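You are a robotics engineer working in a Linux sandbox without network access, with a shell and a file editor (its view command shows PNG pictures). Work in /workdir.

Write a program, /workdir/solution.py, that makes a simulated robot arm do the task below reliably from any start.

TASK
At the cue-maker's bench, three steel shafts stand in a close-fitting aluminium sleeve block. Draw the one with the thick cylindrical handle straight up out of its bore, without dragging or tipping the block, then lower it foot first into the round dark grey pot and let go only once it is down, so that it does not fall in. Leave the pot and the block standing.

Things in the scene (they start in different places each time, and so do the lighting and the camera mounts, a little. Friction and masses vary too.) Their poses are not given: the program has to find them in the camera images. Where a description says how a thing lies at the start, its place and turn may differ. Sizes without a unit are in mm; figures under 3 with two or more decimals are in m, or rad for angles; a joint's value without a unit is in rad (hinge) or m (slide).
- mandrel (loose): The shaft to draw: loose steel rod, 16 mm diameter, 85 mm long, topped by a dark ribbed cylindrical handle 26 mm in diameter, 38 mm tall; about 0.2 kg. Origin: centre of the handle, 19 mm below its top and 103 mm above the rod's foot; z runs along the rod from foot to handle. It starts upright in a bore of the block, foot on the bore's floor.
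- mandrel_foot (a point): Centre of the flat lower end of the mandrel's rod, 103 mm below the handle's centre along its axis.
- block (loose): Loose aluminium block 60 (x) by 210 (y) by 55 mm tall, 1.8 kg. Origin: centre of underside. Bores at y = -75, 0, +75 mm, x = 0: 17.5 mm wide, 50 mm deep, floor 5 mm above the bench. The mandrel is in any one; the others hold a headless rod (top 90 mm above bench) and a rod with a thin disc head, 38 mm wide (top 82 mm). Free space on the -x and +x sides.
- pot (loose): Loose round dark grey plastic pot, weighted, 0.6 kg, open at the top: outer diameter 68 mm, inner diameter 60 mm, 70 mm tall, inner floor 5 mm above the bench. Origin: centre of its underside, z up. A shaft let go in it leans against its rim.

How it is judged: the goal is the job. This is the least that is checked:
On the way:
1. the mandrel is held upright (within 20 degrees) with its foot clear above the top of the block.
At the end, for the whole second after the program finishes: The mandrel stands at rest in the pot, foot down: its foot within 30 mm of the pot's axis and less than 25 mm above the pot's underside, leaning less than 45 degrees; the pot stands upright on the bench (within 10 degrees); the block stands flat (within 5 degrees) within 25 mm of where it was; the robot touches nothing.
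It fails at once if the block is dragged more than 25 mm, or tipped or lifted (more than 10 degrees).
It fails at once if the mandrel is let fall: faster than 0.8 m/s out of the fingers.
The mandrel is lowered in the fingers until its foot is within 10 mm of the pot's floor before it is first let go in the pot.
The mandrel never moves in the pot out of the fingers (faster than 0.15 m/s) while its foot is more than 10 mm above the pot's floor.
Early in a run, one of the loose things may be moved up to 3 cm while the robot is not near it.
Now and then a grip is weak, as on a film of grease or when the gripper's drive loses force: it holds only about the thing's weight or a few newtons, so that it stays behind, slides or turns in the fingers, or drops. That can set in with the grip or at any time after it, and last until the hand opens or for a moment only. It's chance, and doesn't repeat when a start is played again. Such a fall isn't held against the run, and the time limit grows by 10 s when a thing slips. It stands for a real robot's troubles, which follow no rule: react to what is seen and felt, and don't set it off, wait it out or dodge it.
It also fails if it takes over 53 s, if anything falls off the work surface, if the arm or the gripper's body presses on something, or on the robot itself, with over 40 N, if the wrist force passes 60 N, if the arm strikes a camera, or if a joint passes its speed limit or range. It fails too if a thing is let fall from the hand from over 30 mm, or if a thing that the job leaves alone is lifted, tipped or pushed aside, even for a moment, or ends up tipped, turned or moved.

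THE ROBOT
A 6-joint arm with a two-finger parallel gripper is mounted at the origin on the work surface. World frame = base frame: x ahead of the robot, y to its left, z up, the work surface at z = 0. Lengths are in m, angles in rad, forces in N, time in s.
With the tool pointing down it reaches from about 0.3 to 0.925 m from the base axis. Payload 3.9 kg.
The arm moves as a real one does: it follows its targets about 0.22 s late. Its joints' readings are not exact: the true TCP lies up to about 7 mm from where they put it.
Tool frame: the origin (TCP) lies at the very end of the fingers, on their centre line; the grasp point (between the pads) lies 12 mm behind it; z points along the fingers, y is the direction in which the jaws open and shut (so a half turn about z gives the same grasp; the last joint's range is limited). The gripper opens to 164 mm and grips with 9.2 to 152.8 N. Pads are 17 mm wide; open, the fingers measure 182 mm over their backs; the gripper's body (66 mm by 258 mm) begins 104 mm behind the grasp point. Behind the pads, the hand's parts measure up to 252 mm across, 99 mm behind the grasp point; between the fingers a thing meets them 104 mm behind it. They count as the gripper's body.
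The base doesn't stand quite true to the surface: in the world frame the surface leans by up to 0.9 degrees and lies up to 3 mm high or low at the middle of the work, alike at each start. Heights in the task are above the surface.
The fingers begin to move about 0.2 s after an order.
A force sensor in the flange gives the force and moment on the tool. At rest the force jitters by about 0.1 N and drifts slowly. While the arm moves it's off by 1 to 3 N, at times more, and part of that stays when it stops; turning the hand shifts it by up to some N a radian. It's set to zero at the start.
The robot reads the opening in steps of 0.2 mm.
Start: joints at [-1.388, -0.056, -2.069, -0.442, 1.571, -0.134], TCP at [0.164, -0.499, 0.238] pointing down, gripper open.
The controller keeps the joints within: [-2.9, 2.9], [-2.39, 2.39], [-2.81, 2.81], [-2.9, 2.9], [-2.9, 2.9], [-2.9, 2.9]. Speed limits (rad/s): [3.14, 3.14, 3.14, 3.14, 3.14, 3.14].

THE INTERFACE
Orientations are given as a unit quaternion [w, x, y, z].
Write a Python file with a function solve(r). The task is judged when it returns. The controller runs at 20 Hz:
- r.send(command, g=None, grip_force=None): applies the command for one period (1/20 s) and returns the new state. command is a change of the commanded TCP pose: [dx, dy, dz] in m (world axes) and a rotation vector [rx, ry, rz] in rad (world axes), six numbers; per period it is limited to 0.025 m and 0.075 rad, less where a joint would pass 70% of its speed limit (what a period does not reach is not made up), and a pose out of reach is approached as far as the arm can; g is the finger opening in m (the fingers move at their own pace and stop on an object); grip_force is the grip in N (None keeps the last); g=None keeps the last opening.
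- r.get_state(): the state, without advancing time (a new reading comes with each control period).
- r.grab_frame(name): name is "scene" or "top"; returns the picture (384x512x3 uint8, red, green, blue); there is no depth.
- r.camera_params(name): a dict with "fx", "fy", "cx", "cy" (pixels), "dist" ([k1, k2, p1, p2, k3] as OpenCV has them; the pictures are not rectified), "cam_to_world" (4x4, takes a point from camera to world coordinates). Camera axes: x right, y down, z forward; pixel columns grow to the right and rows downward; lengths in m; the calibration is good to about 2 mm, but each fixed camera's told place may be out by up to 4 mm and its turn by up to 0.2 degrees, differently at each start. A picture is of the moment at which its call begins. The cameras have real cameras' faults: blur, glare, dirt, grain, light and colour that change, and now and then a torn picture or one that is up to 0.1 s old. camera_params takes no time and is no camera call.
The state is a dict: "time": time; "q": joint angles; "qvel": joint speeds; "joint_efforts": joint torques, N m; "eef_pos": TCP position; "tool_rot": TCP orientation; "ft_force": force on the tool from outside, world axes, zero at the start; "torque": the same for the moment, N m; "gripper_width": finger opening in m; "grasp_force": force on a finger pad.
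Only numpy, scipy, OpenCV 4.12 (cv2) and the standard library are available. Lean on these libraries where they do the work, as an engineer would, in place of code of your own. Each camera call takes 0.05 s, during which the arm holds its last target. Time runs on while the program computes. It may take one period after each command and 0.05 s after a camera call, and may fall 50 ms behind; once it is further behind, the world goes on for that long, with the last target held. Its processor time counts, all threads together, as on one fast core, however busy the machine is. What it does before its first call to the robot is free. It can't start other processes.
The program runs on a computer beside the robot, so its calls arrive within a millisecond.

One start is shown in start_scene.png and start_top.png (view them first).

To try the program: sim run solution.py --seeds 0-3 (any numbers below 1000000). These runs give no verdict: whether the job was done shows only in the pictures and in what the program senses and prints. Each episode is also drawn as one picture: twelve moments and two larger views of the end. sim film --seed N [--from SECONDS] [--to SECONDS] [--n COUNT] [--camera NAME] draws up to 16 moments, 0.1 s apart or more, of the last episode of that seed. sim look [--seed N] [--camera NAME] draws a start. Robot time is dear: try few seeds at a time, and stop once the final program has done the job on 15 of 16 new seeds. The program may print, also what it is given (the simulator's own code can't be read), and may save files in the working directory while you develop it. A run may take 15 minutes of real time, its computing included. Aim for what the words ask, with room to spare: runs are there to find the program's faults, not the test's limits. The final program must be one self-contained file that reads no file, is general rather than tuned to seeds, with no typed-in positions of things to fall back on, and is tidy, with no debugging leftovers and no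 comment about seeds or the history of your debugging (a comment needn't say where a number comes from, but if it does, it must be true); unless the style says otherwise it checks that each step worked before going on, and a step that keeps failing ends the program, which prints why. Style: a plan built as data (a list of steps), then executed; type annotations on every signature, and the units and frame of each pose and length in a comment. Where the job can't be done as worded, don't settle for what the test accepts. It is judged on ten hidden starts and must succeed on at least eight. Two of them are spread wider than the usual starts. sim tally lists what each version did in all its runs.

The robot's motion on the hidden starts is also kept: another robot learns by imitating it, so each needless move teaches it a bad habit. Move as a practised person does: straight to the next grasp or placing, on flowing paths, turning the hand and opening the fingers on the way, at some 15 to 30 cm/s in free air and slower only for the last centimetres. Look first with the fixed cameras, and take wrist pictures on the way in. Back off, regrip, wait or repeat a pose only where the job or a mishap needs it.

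View /workdir/start_scene.png

View /workdir/start_top.png

```bash
cd /workdir; ls -la; sim --help; which python python3; python3 -c "import cv2,scipy,numpy;print(cv2.__version__,scipy.__version__,numpy.__version__)"; nproc
```

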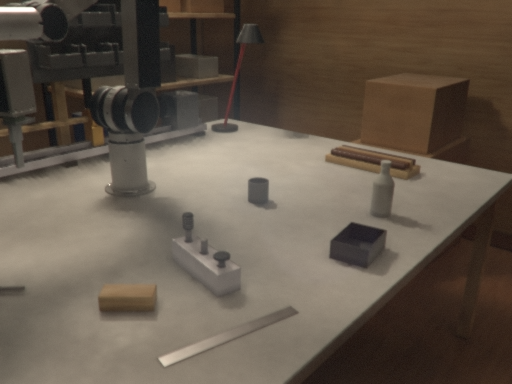

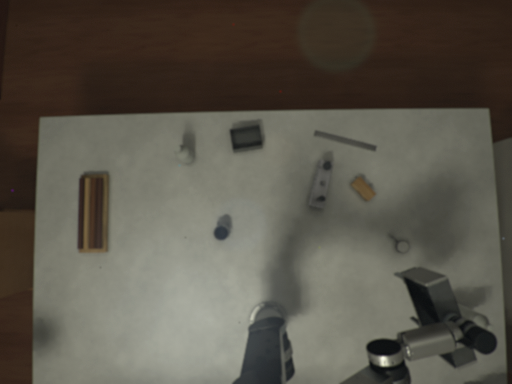

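```text
total 432
drwxr-xr-x  3 agent agent   4096 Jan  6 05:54 .
drwxr-xr-x 23 root  root    4096 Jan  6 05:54 ..
drwxr-xr-x  2 agent agent   4096 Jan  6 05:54 pics
-rw-r--r--  1 agent agent 232849 Jan  1  1970 start_scene.png
-rw-r--r--  1 agent agent 195375 Jan  1  1970 start_top.png
usage: sim [-h] {run,look,film,tally} ...

positional arguments:
  {run,look,film,tally}

options:
  -h, --help            show this help message and exit
/bin/python
/bin/python3
4.12.0 1.16.1 2.3.5
4
```

```bash
cd /workdir; for c in run look film tally; do sim $c --help; done; ls pics; sim tally
```

```bash
cd /workdir; python3 -c "
import cv2
a=cv2.imread('start_scene.png');b=cv2.imread('start_top.png')
a=cv2.resize(a[160:310,140:300],None,fx=6,fy=6,interpolation=cv2.INTER_CUBIC)
b=cv2.resize(b[120:270,200:360],None,fx=6,fy=6,interpolation=cv2.INTER_CUBIC)
cv2.imwrite('/tmp/z.png',cv2.hconcat([a,b]))"
```

View /tmp/z.png

```text
usage: sim run [-h] [--seeds SEEDS] [--film] program

positional arguments:
  program

options:
  -h, --help     show this help message and exit
  --seeds SEEDS
  --film
usage: sim look [-h] [--seed SEED] [--camera CAMERA]

options:
  -h, --help       show this help message and exit
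  --seed SEED
  --camera CAMERA
usage: sim film [-h] [--seed SEED] [--from START] [--to STOP] [--n N]
                [--camera CAMERA]

options:
  -h, --help       show this help message and exit
  --seed SEED
  --from START
  --to STOP
  --n N
  --camera CAMERA
usage: sim tally [-h] [program]

positional arguments:
  program

options:
  -h, --help  show this help message and exit
no runs yet
```

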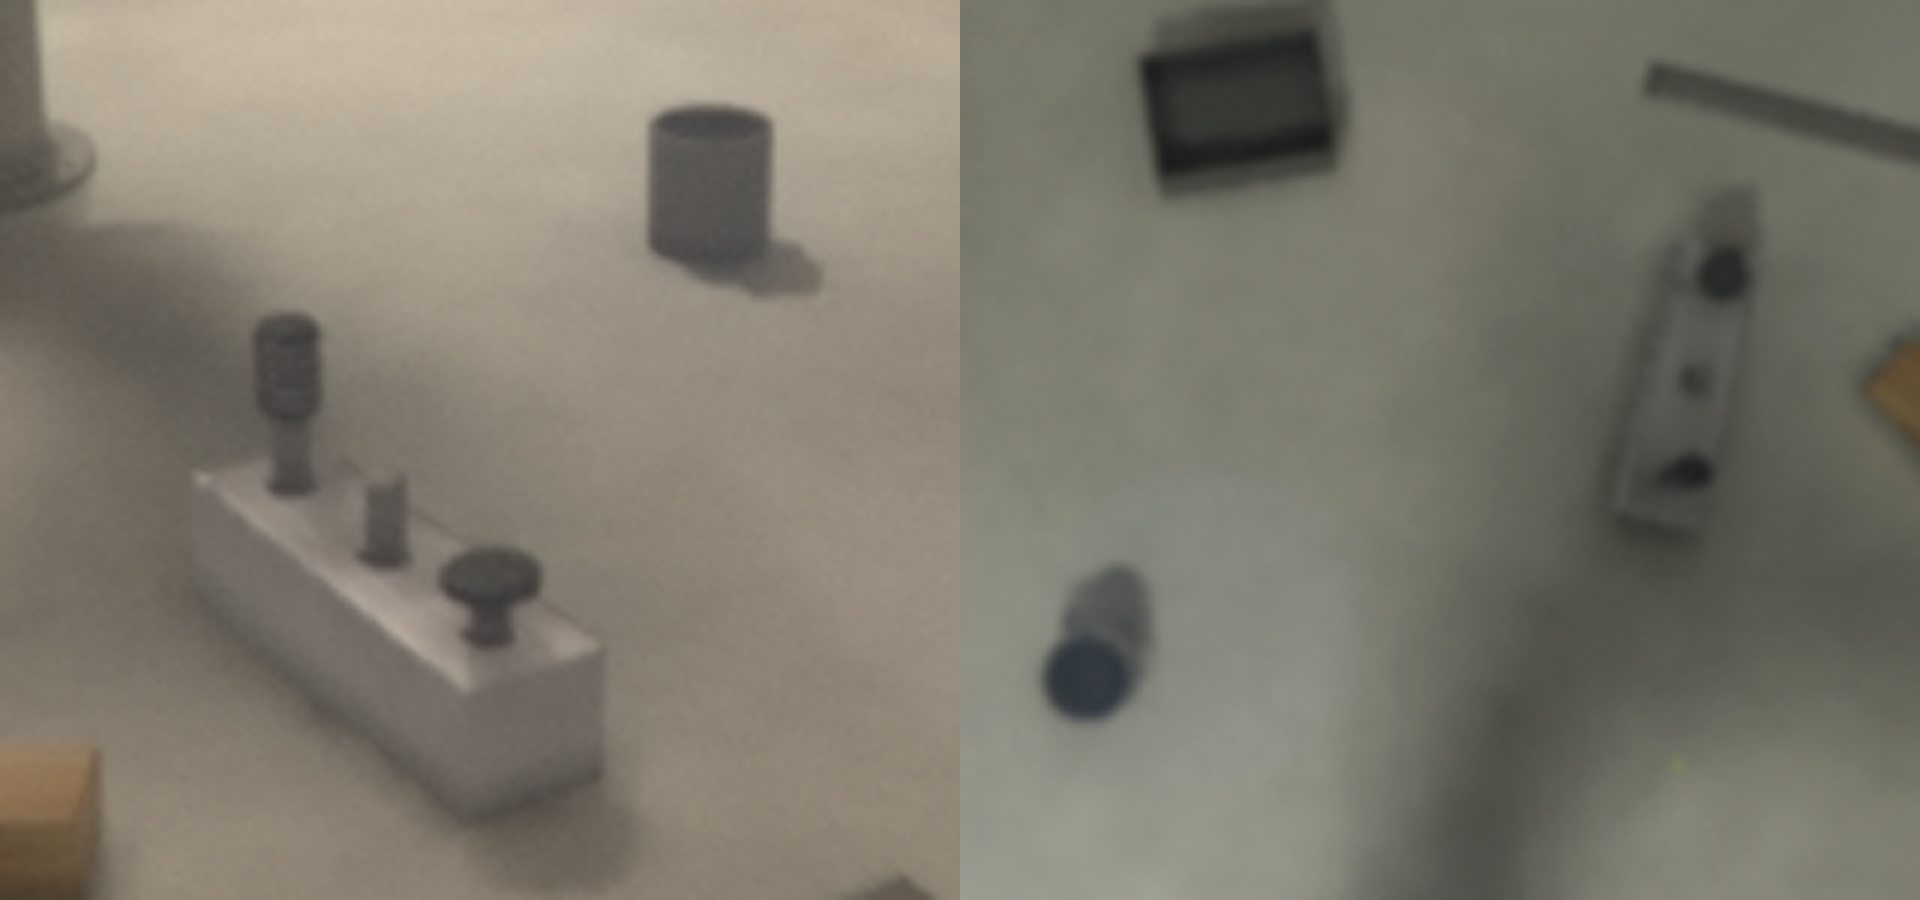

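```bash
cd /workdir; time sim look --seed 1; sim look --seed 1 --camera top; ls -la pics
```

```text
picture: /workdir/pics/look_1.png
picture: /workdir/pics/look_2.png
total 440
drwxr-xr-x 2 agent agent   4096 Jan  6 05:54 .
drwxr-xr-x 3 agent agent   4096 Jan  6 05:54 ..
-rw-r--r-- 1 agent agent 238444 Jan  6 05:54 look_1.png
-rw-r--r-- 1 agent agent 198471 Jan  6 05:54 look_2.png

real	0m2.096s
user	0m0.027s
sys	0m0.004s
```

```bash
cd /workdir; mkdir -p dev/looks; for s in $(seq 0 23); do for c in scene top; do p=$(sim look --seed $s --camera $c | awk '{print $2}'); mv $p dev/looks/${s}_$c.png; done; done
python3 -c "
import cv2,numpy as np
for c in ['scene','top']:
  for k in range(2):
    ims=[cv2.imread(f'dev/looks/{s}_{c}.png') for s in range(12*k,12*k+12)]
    print(ims[0].shape)
    cv2.imwrite(f'/tmp/m_{c}{k}.png',np.vstack([np.hstack(ims[i*4:i*4+4]) for i in range(3)]))
"
```

View /tmp/m_scene0.png

View /tmp/m_top0.png

```text
(384, 512, 3)
(384, 512, 3)
(384, 512, 3)
(384, 512, 3)
```

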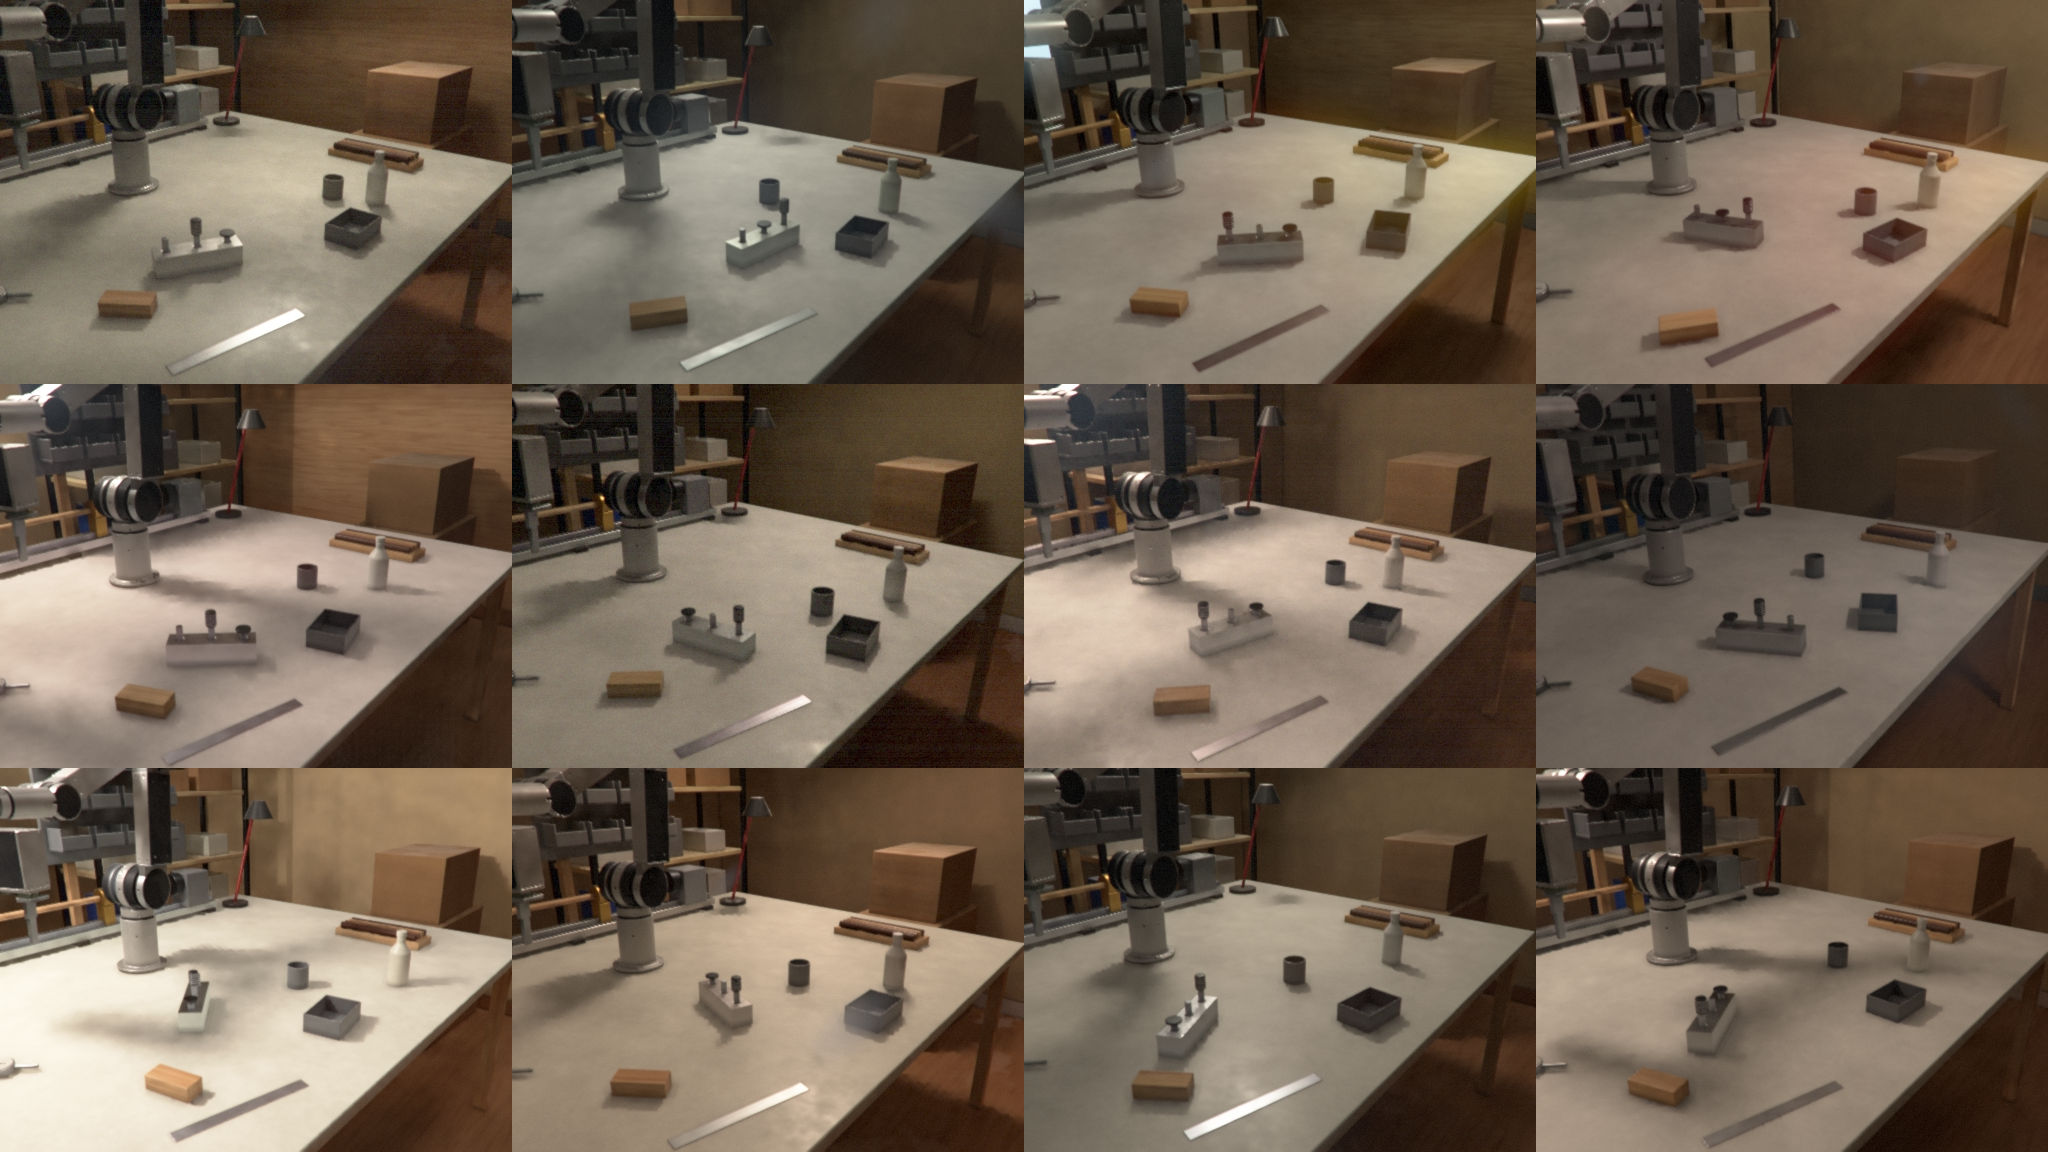

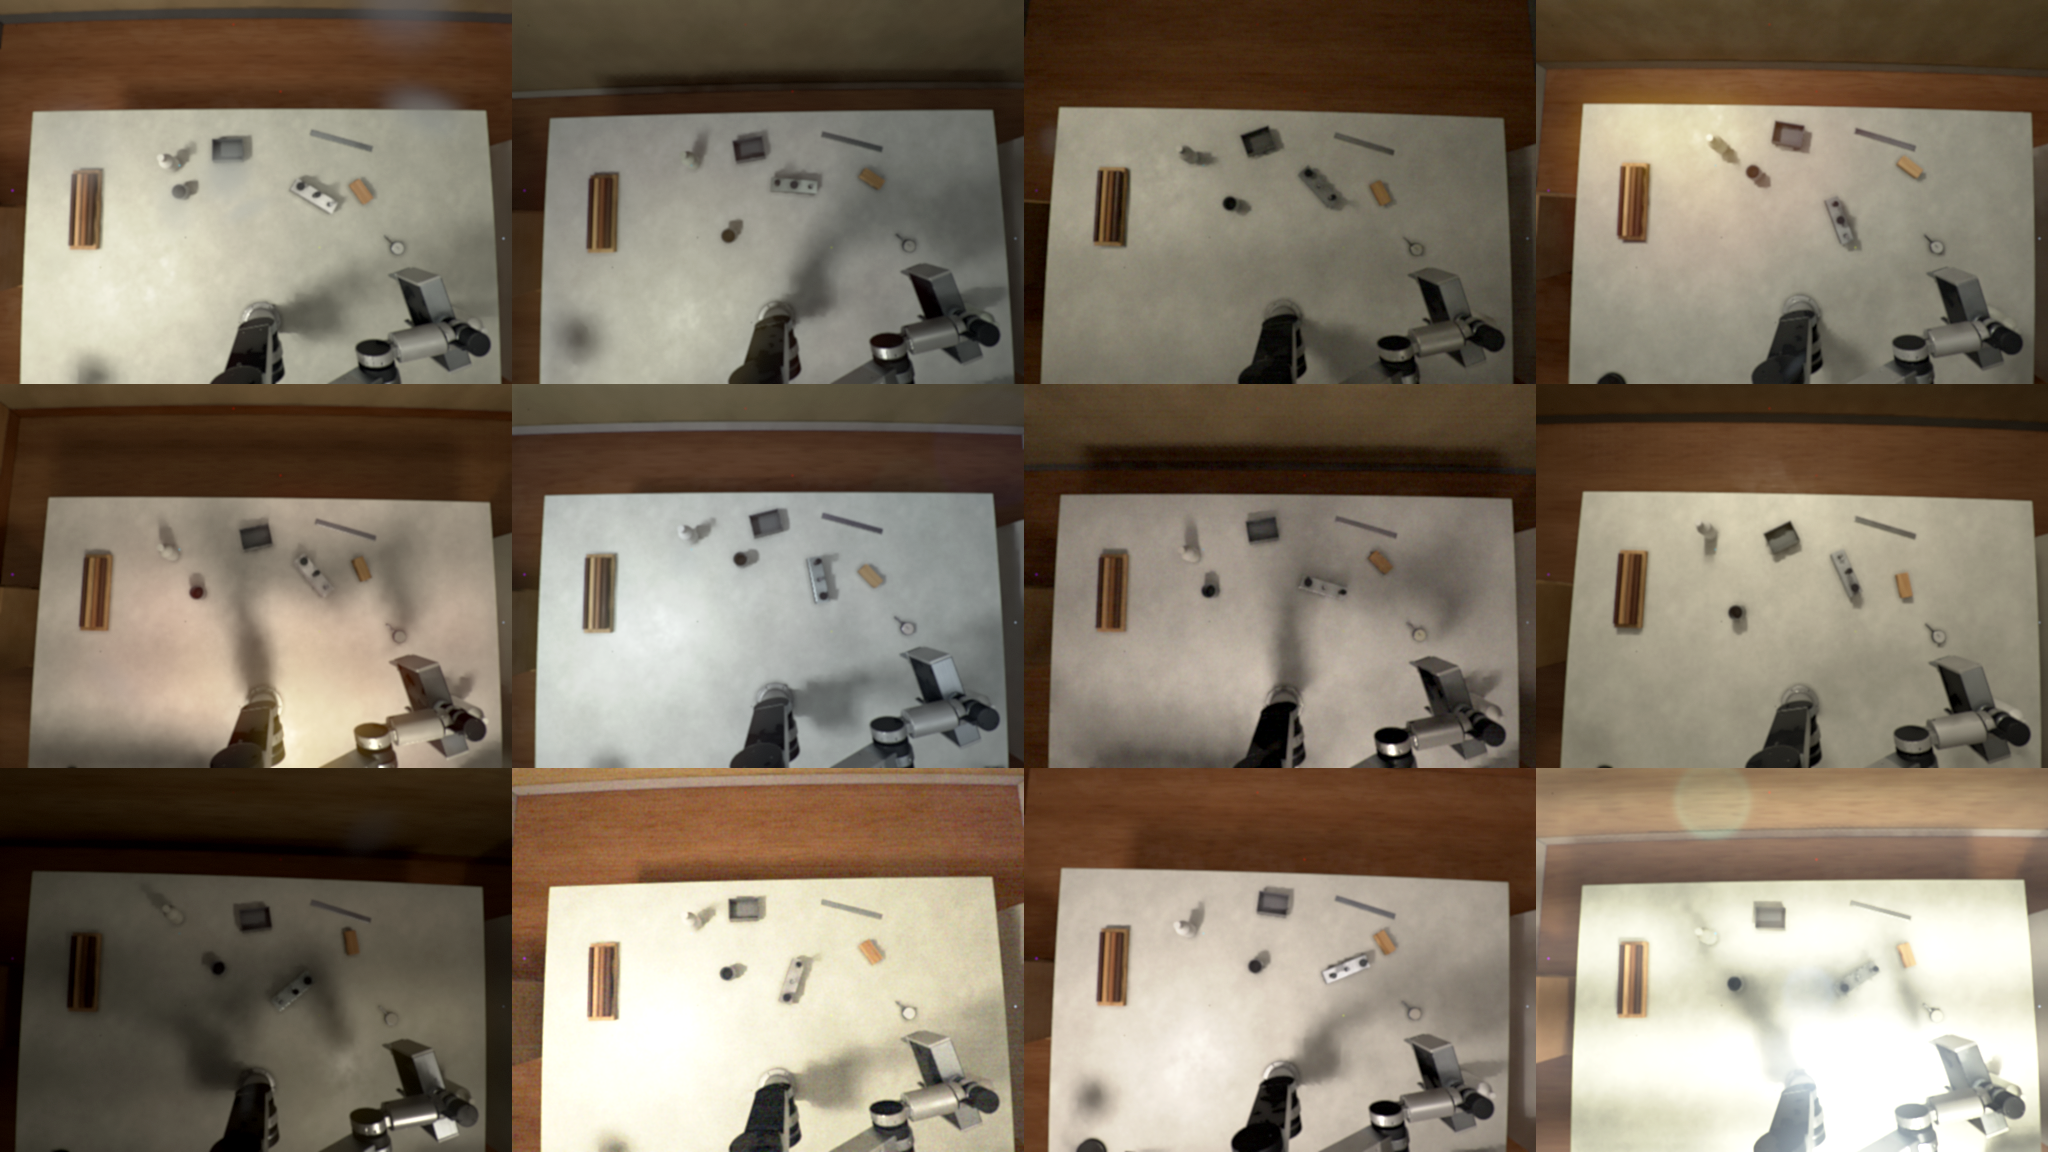

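```bash
cd /workdir; mkdir -p dev/cap; cat > dev/capture.py <<'E'
import numpy as np, pickle, time, os
def solve(r):
    d={'state':r.get_state()}
    for c in ('scene','top'):
        d[c+'_p']=r.camera_params(c); d[c]=[]
    for i in range(3):
        for c in ('scene','top'): d[c].append(r.grab_frame(c))
    n=len(os.listdir('/workdir/dev/cap'))
    tag=int(d['top'][0].astype(np.int64).sum())
    pickle.dump(d,open(f'/workdir/dev/cap/{tag}.pkl','wb'))
    print('tag',tag)
    if n<2: print(d['state'],d['scene_p'],d['top_p'], dir(r))
E
time sim run dev/capture.py --seeds 0-3; ls dev/cap pics; sim tally
```

```text
seed 0: ran (1.6 s)
  peaks (forces smoothed over 0.04 s; joint_speed as a share of its limit): {'wrist_N': 0.04, 'joint_speed': 0.0}
  printed:
    tag 72698393
    {'time': 0.0, 'q': array([-1.38821552, -0.05623953, -2.06950749, -0.44136815,  1.57080163,
           -0.13425095]), 'qvel': array([ 0.0016018 , -0.00154336, -0.00266833, -0.00109634, -0.00259086,
           -0.00014322]), 'joint_efforts': array([-3.32465923e-01, -3.10587755e+01,  2.96337856e+01, -7.83413413e+00,
           -1.26134882e-02,  2.29816533e-03]), 'eef_pos': array([ 0.16345835, -0.49848952,  0.23804122]), 'tool_rot': array([-3.82519263e-04,  8.09801574e-01, -5.86703593e-01, -3.97626743e-04]), 'ft_force': array([0., 0., 0.]), 'torque': array([-4.08678976e-05, -5.75024376e-04,  3.47838225e-04]), 'grasp_force': 0.0, 'gripper_width': 0.164016} {'fx': 491.6266666666666, 'fy': 491.6266666666666, 'cx': 260.72666666666663, 'cy': 203.44666666666666, 'dist': array([-0.0057,  0.    ,  0.    ,  0.    ,  0.    ]), 'cam_to_world': array([[ 0.77861004,  0.25325274, -0.57413365,  1.32662414],
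           [ 0.62734287, -0.29315808,  0.72145635, -0.96118114],
           [ 0.01439888, -0.92191181, -0.38713212,  0.61249316],
           [ 0.        ,  0.        ,  0.        ,  1.        ]])} {'fx': 266.97142857142853, 'fy': 266.97142857142853, 'cx': 258.7, 'cy': 196.52857142857144, 'dist': array([-0.0309,  0.    ,  0.    ,  0.    ,  0.    ]), 'cam_to_world': array([[-0.00591273, -0.99661463,  0.08200196,  0.45939983],
           [-0.99996031,  0.0064392 ,  0.00615726,  0.00136649],
           [-0.00666444, -0.0819623 , -0.99661315,  1.22590625],
           [ 0.        ,  0.        ,  0.        ,  1.        ]])} ['Unreachable', '__class__', '__delattr__', '__dict__', '__dir__', '__doc__', '__eq__', '__format__', '__ge__', '__getattribute__', '__getstate__', '__gt__', '__hash__', '__init__', '__init_subclass__', '__le__', '__lt__', '__module__', '__ne__', '__new__', '__reduce__', '__reduce_ex__', '__repr__', '__setattr__', '__sizeof__', '__str__', '__subclasshook__', '__weakref__', 'camera_params', 'get_state', 'grab_frame', 'send']
seed 1: ran (1.6 s)
  peaks (forces smoothed over 0.04 s; joint_speed as a share of its limit): {'wrist_N': 0.04, 'joint_speed': 0.0}
  printed:
    tag 56040677
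seed 2: ran (1.6 s)
  peaks (forces smoothed over 0.04 s; joint_speed as a share of its limit): {'wrist_N': 0.04, 'joint_speed': 0.0}
  printed:
    tag 46928790
    {'time': 0.0, 'q': array([-1.38815937, -0.05621677, -2.06952548, -0.44137038,  1.57078235,
           -0.13416844]), 'qvel': array([-0.00085355, -0.0019551 ,  0.00225709,  0.00124099,  0.00174017,
           -0.00235515]), 'joint_efforts': array([-3.32444660e-01, -3.10717544e+01,  2.96335542e+01, -7.83425212e+00,
           -1.20764179e-02, -4.33296688e-03]), 'eef_pos': array([ 0.16347903, -0.49847319,  0.23802011]), 'tool_rot': array([-3.88792567e-04,  8.09793836e-01, -5.86714255e-01, -4.18241613e-04]), 'ft_force': array([0., 0., 0.]), 'torque': array([-0.00010231,  0.00096826,  0.00073016]), 'grasp_force': 0.0, 'gripper_width': 0.164016} {'fx': 491.6266666666666, 'fy': 491.6266666666666, 'cx': 260.72666666666663, 'cy': 203.44666666666666, 'dist': array([-0.0057,  0.    ,  0.    ,  0.    ,  0.    ]), 'cam_to_world': array([[ 0.77632152,  0.23371399, -0.58540812,  1.34667926],
           [ 0.63022495, -0.3053109 ,  0.71386397, -0.95652777],
           [-0.01189149, -0.92312677, -0.38431181,  0.60046073],
           [ 0.        ,  0.        ,  0.        ,  1.        ]])} {'fx': 266.97142857142853, 'fy': 266.97142857142853, 'cx': 258.7, 'cy': 196.52857142857144, 'dist': array([-0.0309,  0.    ,  0.    ,  0.    ,  0.    ]), 'cam_to_world': array([[ 0.014724  , -0.99615578,  0.08635318,  0.45381821],
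           [-0.99973742, -0.01618328, -0.01622338,  0.02886633],
           [ 0.01755849, -0.08609164, -0.99613249,  1.25182628],
           [ 0.        ,  0.        ,  0.        ,  1.        ]])} ['Unreachable', '__class__', '__delattr__', '__dict__', '__dir__', '__doc__', '__eq__', '__format__', '__ge__', '__getattribute__', '__getstate__', '__gt__', '__hash__', '__init__', '__init_subclass__', '__le__', '__lt__', '__module__', '__ne__', '__new__', '__reduce__', '__reduce_ex__', '__repr__', '__setattr__', '__sizeof__', '__str__', '__subclasshook__', '__weakref__', 'camera_params', 'get_state', 'grab_frame', 'send']
seed 3: ran (1.6 s)
  peaks (forces smoothed over 0.04 s; joint_speed as a share of its limit): {'wrist_N': 0.04, 'joint_speed': 0.0}
  printed:
    tag 65154093
4 run
dev/cap:
46928790.pkl
56040677.pkl
65154093.pkl
72698393.pkl

pics:
look_1.png
look_2.png
version 1, dev/capture.py: 4 runs, on seeds 0-3; peak wrist force 0 N, highest fall 0 mm, largest shift of a thing to be left alone 0 mm
The program as it stands hasn't run.

real	0m4.061s
user	0m0.035s
sys	0m0.000s
```

```bash
cd /workdir; (for s in $(seq 24 159); do for c in scene top; do p=$(sim look --seed $s --camera $c | awk '{print $2}'); mv $p dev/looks/${s}_$c.png; done; done > /dev/null 2>&1 &) 
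cat > dev/t0.py <<'E'
import pickle,glob,numpy as np,cv2
np.set_printoptions(precision=4,suppress=True)
tags={0:72698393,1:56040677,2:46928790,3:65154093}
for s,t in tags.items():
    d=pickle.load(open(f'dev/cap/{t}.pkl','rb'))
    for c in ('scene','top'):
        p=d[c+'_p'];T=p['cam_to_world']
        L=cv2.imread(f'dev/looks/{s}_{c}.png')[...,::-1].astype(float)
        print(s,c,T[:3,3],cv2.Rodrigues(T[:3,:3])[0].ravel(),p['fx'],p['cx'],p['dist'][0],[round(np.abs(L-f).mean(),2) for f in d[c]], np.std(d[c][0].astype(float)-d[c][1]))
d=pickle.load(open(f'dev/cap/{tags[0]}.pkl','rb'))
def bp(p,uv):
    K=np.array([[p['fx'],0,p['cx']],[0,p['fy'],p['cy']],[0,0,1]])
    n=cv2.undistortPoints(np.array(uv,float).reshape(-1,1,2),K,p['dist']).reshape(-1,2)
    T=p['cam_to_world'];r=np.c_[n,np.ones(len(n))]@T[:3,:3].T
    return T[:3,3]-r*(T[2,3]/r[:,2:])
print(bp(d['top_p'],[[34,112],[486,110],[21,380],[505,380]]))
print(bp(d['scene_p'],[[510,166],[240,117],[2,178],[290,382]]))
E
python3 dev/t0.py
```

```text
0 scene [ 1.3266 -0.9612  0.6125] [-1.8765 -0.672   0.4272] 491.6266666666666 260.72666666666663 -0.0057 [np.float64(0.0), np.float64(7.72), np.float64(22.93)] 8.96132038018681
0 top [0.4594 0.0014 1.2259] [-2.1697  2.1831 -0.0824] 266.97142857142853 258.7 -0.0309 [np.float64(3.22), np.float64(3.22), np.float64(3.21)] 0.8503638399813142
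1 scene [ 1.3289 -0.9829  0.5759] [-1.8496 -0.6568  0.4227] 491.6266666666666 260.72666666666663 -0.0057 [np.float64(0.0), np.float64(8.32), np.float64(3.38)] 4.707726650521316
1 top [0.4442 0.011  1.2485] [-2.1476  2.1923 -0.0895] 266.97142857142853 258.7 -0.0309 [np.float64(0.8), np.float64(0.61), np.float64(1.03)] 0.9545390542956302
2 scene [ 1.3467 -0.9565  0.6005] [-1.8815 -0.6592  0.4557] 491.6266666666666 260.72666666666663 -0.0057 [np.float64(0.0), np.float64(2.91), np.float64(3.38)] 2.8593673351754076
2 top [0.4538 0.0289 1.2518] [-2.2021  2.1683 -0.1129] 266.97142857142853 258.7 -0.0309 [np.float64(3.16), np.float64(2.08), np.float64(3.24)] 3.318529956699524
3 scene [ 1.3452 -0.9724  0.6014] [-1.8759 -0.6715  0.4377] 491.6266666666666 260.72666666666663 -0.0057 [np.float64(0.0), np.float64(7.28), np.float64(7.38)] 4.038217348783595
3 top [0.4671 0.0119 1.2531] [-2.2078  2.1577 -0.0412] 266.97142857142853 258.7 -0.0309 [np.float64(0.94), np.float64(0.95), np.float64(0.85)] 1.2488469455161988
[[ 0.9822  1.1056  0.    ]
 [ 0.9734 -1.0937  0.    ]
 [-0.2742  1.1005  0.    ]
 [-0.2802 -1.101   0.    ]]
[[ 0.9346  1.1413  0.    ]
 [-0.4422  1.0657  0.    ]
 [-0.4348 -0.2444  0.    ]
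 [ 0.9567 -0.4073  0.    ]]
```

```bash
cd /workdir; python3 -c "
import pickle,numpy as np,cv2
rows=[]
for t in (72698393,56040677,65154093):
    d=pickle.load(open(f'dev/cap/{t}.pkl','rb'))
    rows.append(np.hstack(d['scene']+[d['top'][0]]))
cv2.imwrite('/tmp/z.png',np.vstack(rows)[...,::-1])"
```

View /tmp/z.png

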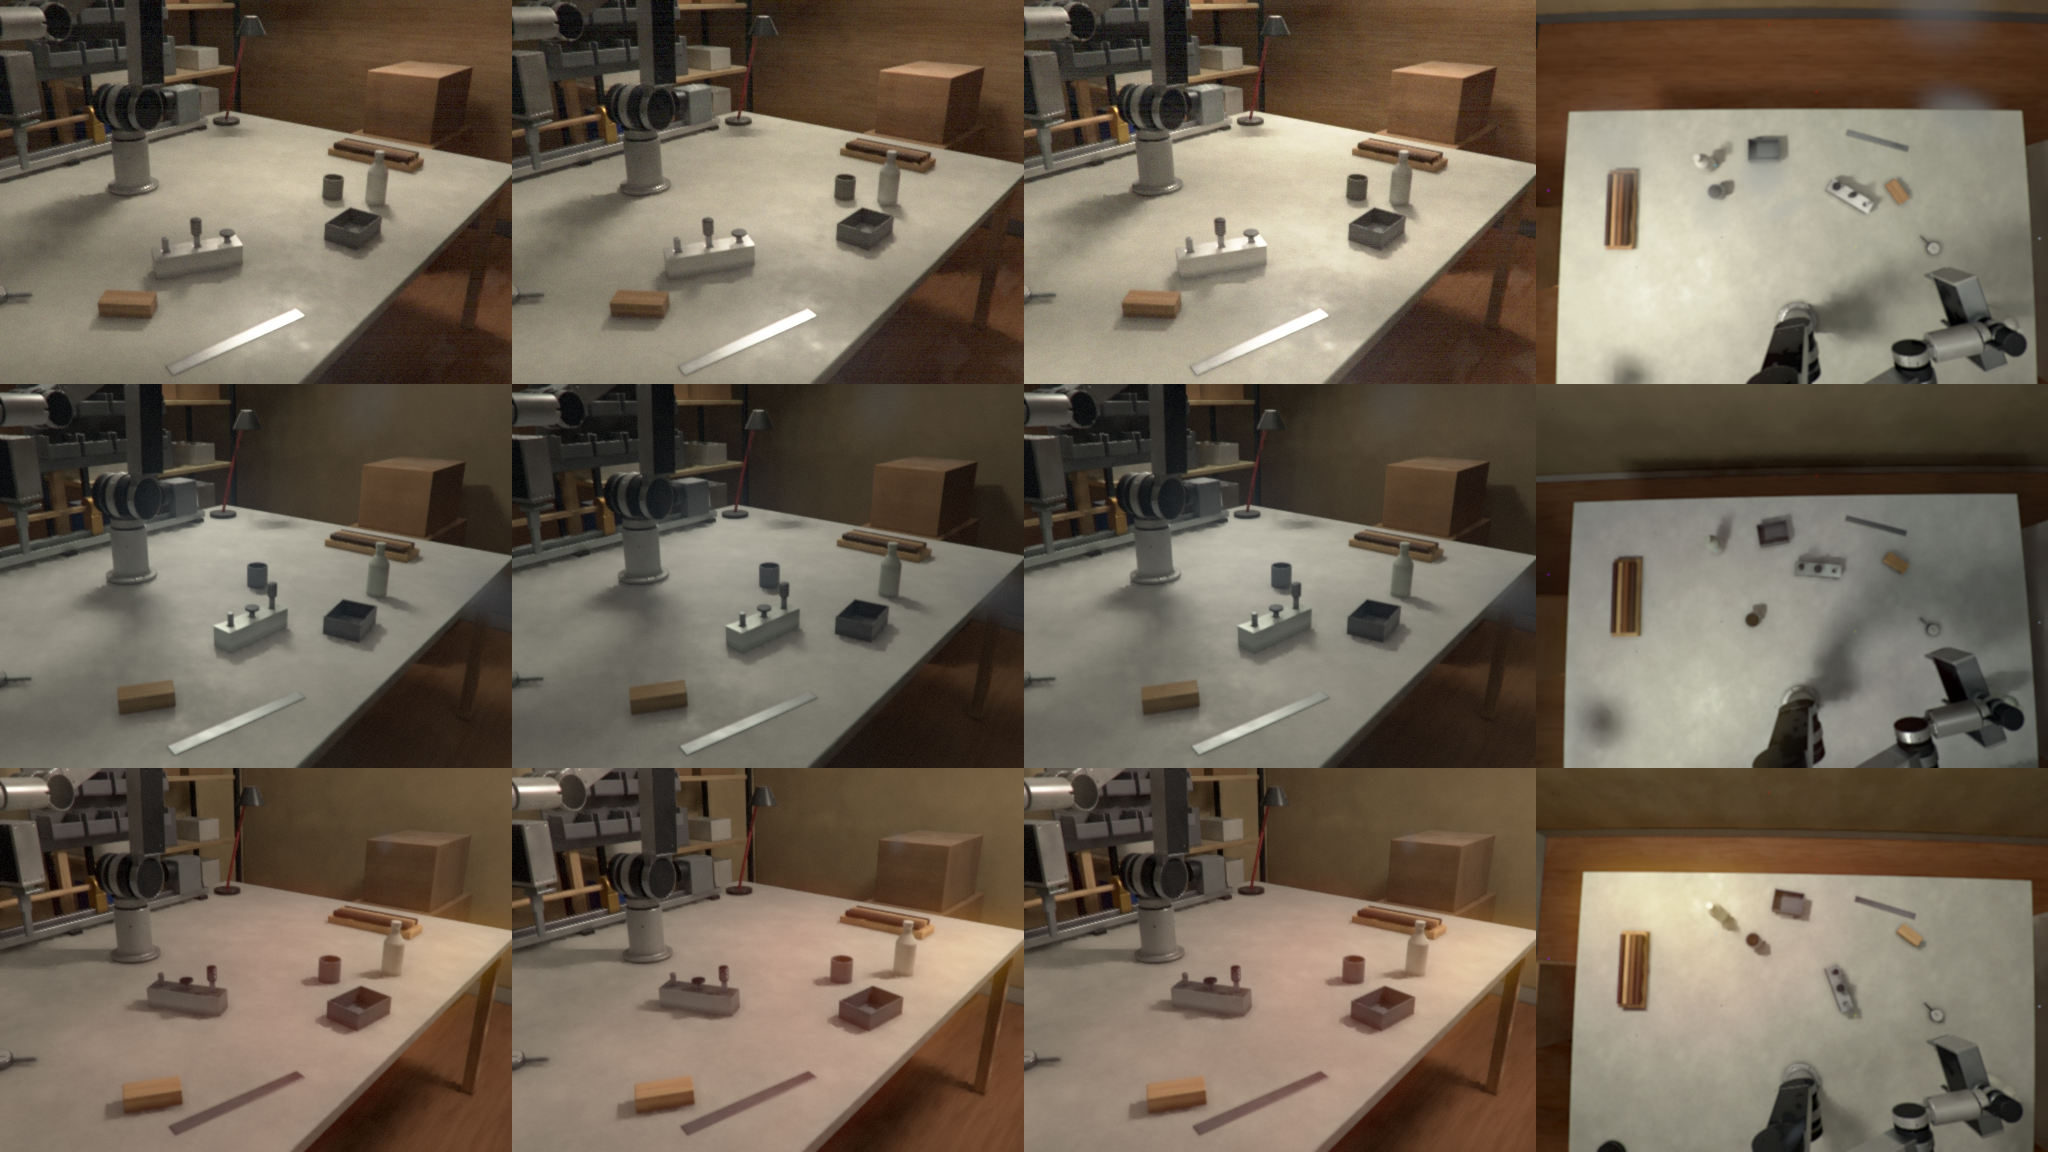

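```bash
cd /workdir; cat > dev/camfit.py <<'E'
import pickle,glob,numpy as np,cv2,os
from scipy.optimize import least_squares
from scipy.spatial.transform import Rotation as Ro
from scipy.ndimage import map_coordinates
np.set_printoptions(precision=4,suppress=True)
tags={0:72698393,1:56040677,2:46928790,3:65154093}
caps={s:pickle.load(open(f'dev/cap/{t}.pkl','rb')) for s,t in tags.items()}
def proj(p,T,P):
    c=(P-T[:3,3])@T[:3,:3];n=c[:,:2]/c[:,2:];n=n*(1+p['dist'][0]*(n**2).sum(1,keepdims=True))
    return n*p['fx']+[p['cx'],p['cy']]
def edges(c,g):
    x0,x1,y0,y1,z,a,b=g
    L=lambda A,B,n:(np.linspace(A,B,25),np.array(n,float))
    if c=='top': E=[L([x1,-1.05],[x1,1.05],[1,0]),L([-.15,y1],[.93,y1],[0,1]),L([.2,y0],[.93,y0],[0,-1])]
    else: E=[L([x1,-.35],[x1,1.0],[1,0]),L([-.2,y1],[.25,y1],[0,1]),L([.72,y1],[.92,y1],[0,1]),L([x0,-.2],[x0,.7],[-1,0])]
    P=np.vstack([e[0] for e in E]);N=np.vstack([np.tile(e[1],(25,1)) for e in E])
    return np.c_[P,z+a*(P[:,0]-.5)+b*P[:,1]],np.c_[N,0*N[:,0]]
def meas(img,p,T,c,g,R):
    P,N=edges(c,g);uv=proj(p,T,P);t=proj(p,T,P+1e-3*np.cross(N,[0,0,1]))-uv;n=np.c_[-t[:,1],t[:,0]];n/=np.linalg.norm(n,axis=1,keepdims=True)
    n*=np.sign(((proj(p,T,P+1e-3*N)-uv)*n).sum(1))[:,None]
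    s=np.arange(-R,R+.01,.25);q=uv[:,None]+s[None,:,None]*n[:,None]
    v=map_coordinates(img,[q[...,1],q[...,0]],order=1,mode='nearest');d=-np.gradient(v,axis=1)
    d=cv2.GaussianBlur(d,(9,1),2)
    k=np.argmax((d>0.6*d.max(1,keepdims=True))&(d>=np.roll(d,-1,1)),1)
    return uv+s[k,None]*n,n
def gray(f): return cv2.GaussianBlur(f[...,2].astype(np.float32),(0,0),.8)
g=np.array([-.43,.975,-1.1,1.1,0,0,0])
for R in (8,4,3):
    M=[(c,d[c+'_p'],*meas(gray(d[c][0]),d[c+'_p'],d[c+'_p']['cam_to_world'],c,g,R)) for d in caps.values() for c in ('scene','top')]
    g=least_squares(lambda g:np.concatenate([((proj(p,p['cam_to_world'],edges(c,g)[0])-m)*n).sum(1) for c,p,m,n in M]),g,loss='soft_l1',x_scale=.01).x
print(g)
def fit(img,c):
    p=dict(caps[0][c+'_p']);Ts=[d[c+'_p']['cam_to_world'] for d in caps.values()]
    R0=Ro.from_matrix([T[:3,:3] for T in Ts]).mean();t0=np.mean([T[:3,3] for T in Ts],0)
    def TT(x):
        T=np.eye(4);T[:3,:3]=(Ro.from_rotvec(x[3:])*R0).as_matrix();T[:3,3]=t0+x[:3];return T
    x=np.zeros(6);G=gray(img);P=edges(c,g)[0]
    for R in (16,10,5,3):
        m,n=meas(G,p,TT(x),c,g,R)
        x=least_squares(lambda x:np.r_[((proj(p,TT(x),P)-m)*n).sum(1),x/.015*.5],x,loss='soft_l1',f_scale=.5,x_scale=.01).x
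    p['cam_to_world']=TT(x);return p
out={}
for s in range(400):
    if not os.path.exists(f'dev/looks/{s}_top.png'): continue
    d={}
    for c in ('scene','top'):
        img=cv2.imread(f'dev/looks/{s}_{c}.png')[...,::-1].copy();d[c]=img;d[c+'_p']=fit(img,c)
        if s in caps:
            P=np.array([[.55,-.2,.1],[.5,.2,0]]);q=caps[s][c+'_p']
            print(s,c,(proj(q,q['cam_to_world'],P)-proj(q,d[c+'_p']['cam_to_world'],P)).ravel())
    out[s]=d
pickle.dump(out,open('dev/looks.pkl','wb'));print(len(out))
E
sleep 400; ls dev/looks | wc -l; python3 dev/camfit.py
```

```text
320
[-0.3772  0.9759 -1.0962  1.0994  0.0019  0.0094  0.01  ]
0 scene [1.2653 2.2457 0.5016 1.8567]
0 top [0.4507 0.2599 0.3621 0.4911]
1 scene [-10.1074   1.9063  -5.7174   0.8899]
1 top [ 1.6755 -1.0162  1.3732 -0.9244]
2 scene [-1.0251  0.7581 -0.6838  0.657 ]
2 top [0.6525 0.8731 0.5589 0.9333]
3 scene [ 4.4934 -2.2935  2.9901 -1.9004]
3 top [-0.9695  0.007  -0.8981 -0.0529]
160
```

```bash
cd /workdir; python3 - <<'E'
s=open('dev/camfit.py').read()
s=s.replace("def fit(img,c):","""def hp(f):
    G=np.log(f.astype(np.float32).mean(2)+8);return cv2.GaussianBlur(G,(0,0),.8)-cv2.GaussianBlur(G,(0,0),4)
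LM={'scene':np.array([[0,0,.05],[0,0,.22],[.164,-.5,.38],[-.33,.79,0.]]),'top':np.array([[0,0,.03],[.164,-.5,.4],[.56,.78,.03]])}
def marks(img,c):
    H=cv2.copyMakeBorder(hp(img),60,60,60,60,cv2.BORDER_CONSTANT);out=[]
    for i,P in enumerate(LM[c]):
        r=[]
        for d in caps.values():
            p=d[c+'_p'];uv=proj(p,p['cam_to_world'],P[None])[0];u,v=np.round(uv).astype(int)+60
            H0=d.setdefault(c+'_h',None)
            if H0 is None: H0=d[c+'_h']=cv2.copyMakeBorder(hp(d[c][0]),60,60,60,60,cv2.BORDER_CONSTANT)
            m=cv2.matchTemplate(H[v-50:v+51,u-50:u+51],H0[v-22:v+23,u-22:u+23],cv2.TM_CCOEFF_NORMED)
            r.append(uv+np.array(cv2.minMaxLoc(m)[3])-28)
        out.append(np.median(r,0))
    return np.array(out)
def fit(img,c):
    mk=marks(img,c)""")
s=s.replace("    for R in (16,10,5,3):","    x=least_squares(lambda x:np.r_[(proj(p,TT(x),LM[c])-mk).ravel(),x/.015],x,loss='soft_l1',x_scale=.01).x\n    for R in (8,5,3):")
s=s.replace(".sum(1),x/.015*.5]",".sum(1)*.3,(proj(p,TT(x),LM[c])-mk).ravel(),x/.015*.5]")
s=s.replace("L([x0,-.2],[x0,.7],[-1,0])]","]")
open('dev/camfit.py','w').write(s)
E
python3 dev/camfit.py
```

```text
[-0.43    0.9759 -1.0959  1.0992  0.0022  0.009   0.0099]
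Traceback (most recent call last):
  File "/workdir/dev/camfit.py", line 64, in <module>
    img=cv2.imread(f'dev/looks/{s}_{c}.png')[...,::-1].copy();d[c]=img;d[c+'_p']=fit(img,c)
                                                                                 ~~~^^^^^^^
  File "/workdir/dev/camfit.py", line 48, in fit
    mk=marks(img,c)
  File "/workdir/dev/camfit.py", line 43, in marks
    m=cv2.matchTemplate(H[v-50:v+51,u-50:u+51],H0[v-22:v+23,u-22:u+23],cv2.TM_CCOEFF_NORMED)
cv2.error: OpenCV(4.12.0) /io/opencv/modules/imgproc/src/templmatch.cpp:1179: error: (-215:Assertion failed) _img.size().height <= _templ.size().height && _img.size().width <= _templ.size().width in function 'matchTemplate'
```

```bash
cd /workdir; sed -i 's/60,60,60,60/120,120,120,120/g; s/astype(int)+60/astype(int)+120/' dev/camfit.py; python3 dev/camfit.py
```

```text
[-0.43    0.9759 -1.0959  1.0992  0.0022  0.009   0.0099]
0 scene [0.244  2.209  0.0687 1.8478]
0 top [0.5332 0.0617 0.4739 0.1532]
1 scene [ 0.2593 -0.5673  0.1291 -0.5385]
1 top [ 1.6233 -0.8043  1.2682 -0.8885]
2 scene [-0.6821  0.2954 -0.4157  0.405 ]
2 top [-0.2065  0.9652 -0.1566  0.664 ]
3 scene [ 1.6524 -1.081   1.0467 -1.2796]
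3 top [-0.6925 -0.3968 -0.6117 -0.5263]
160
```

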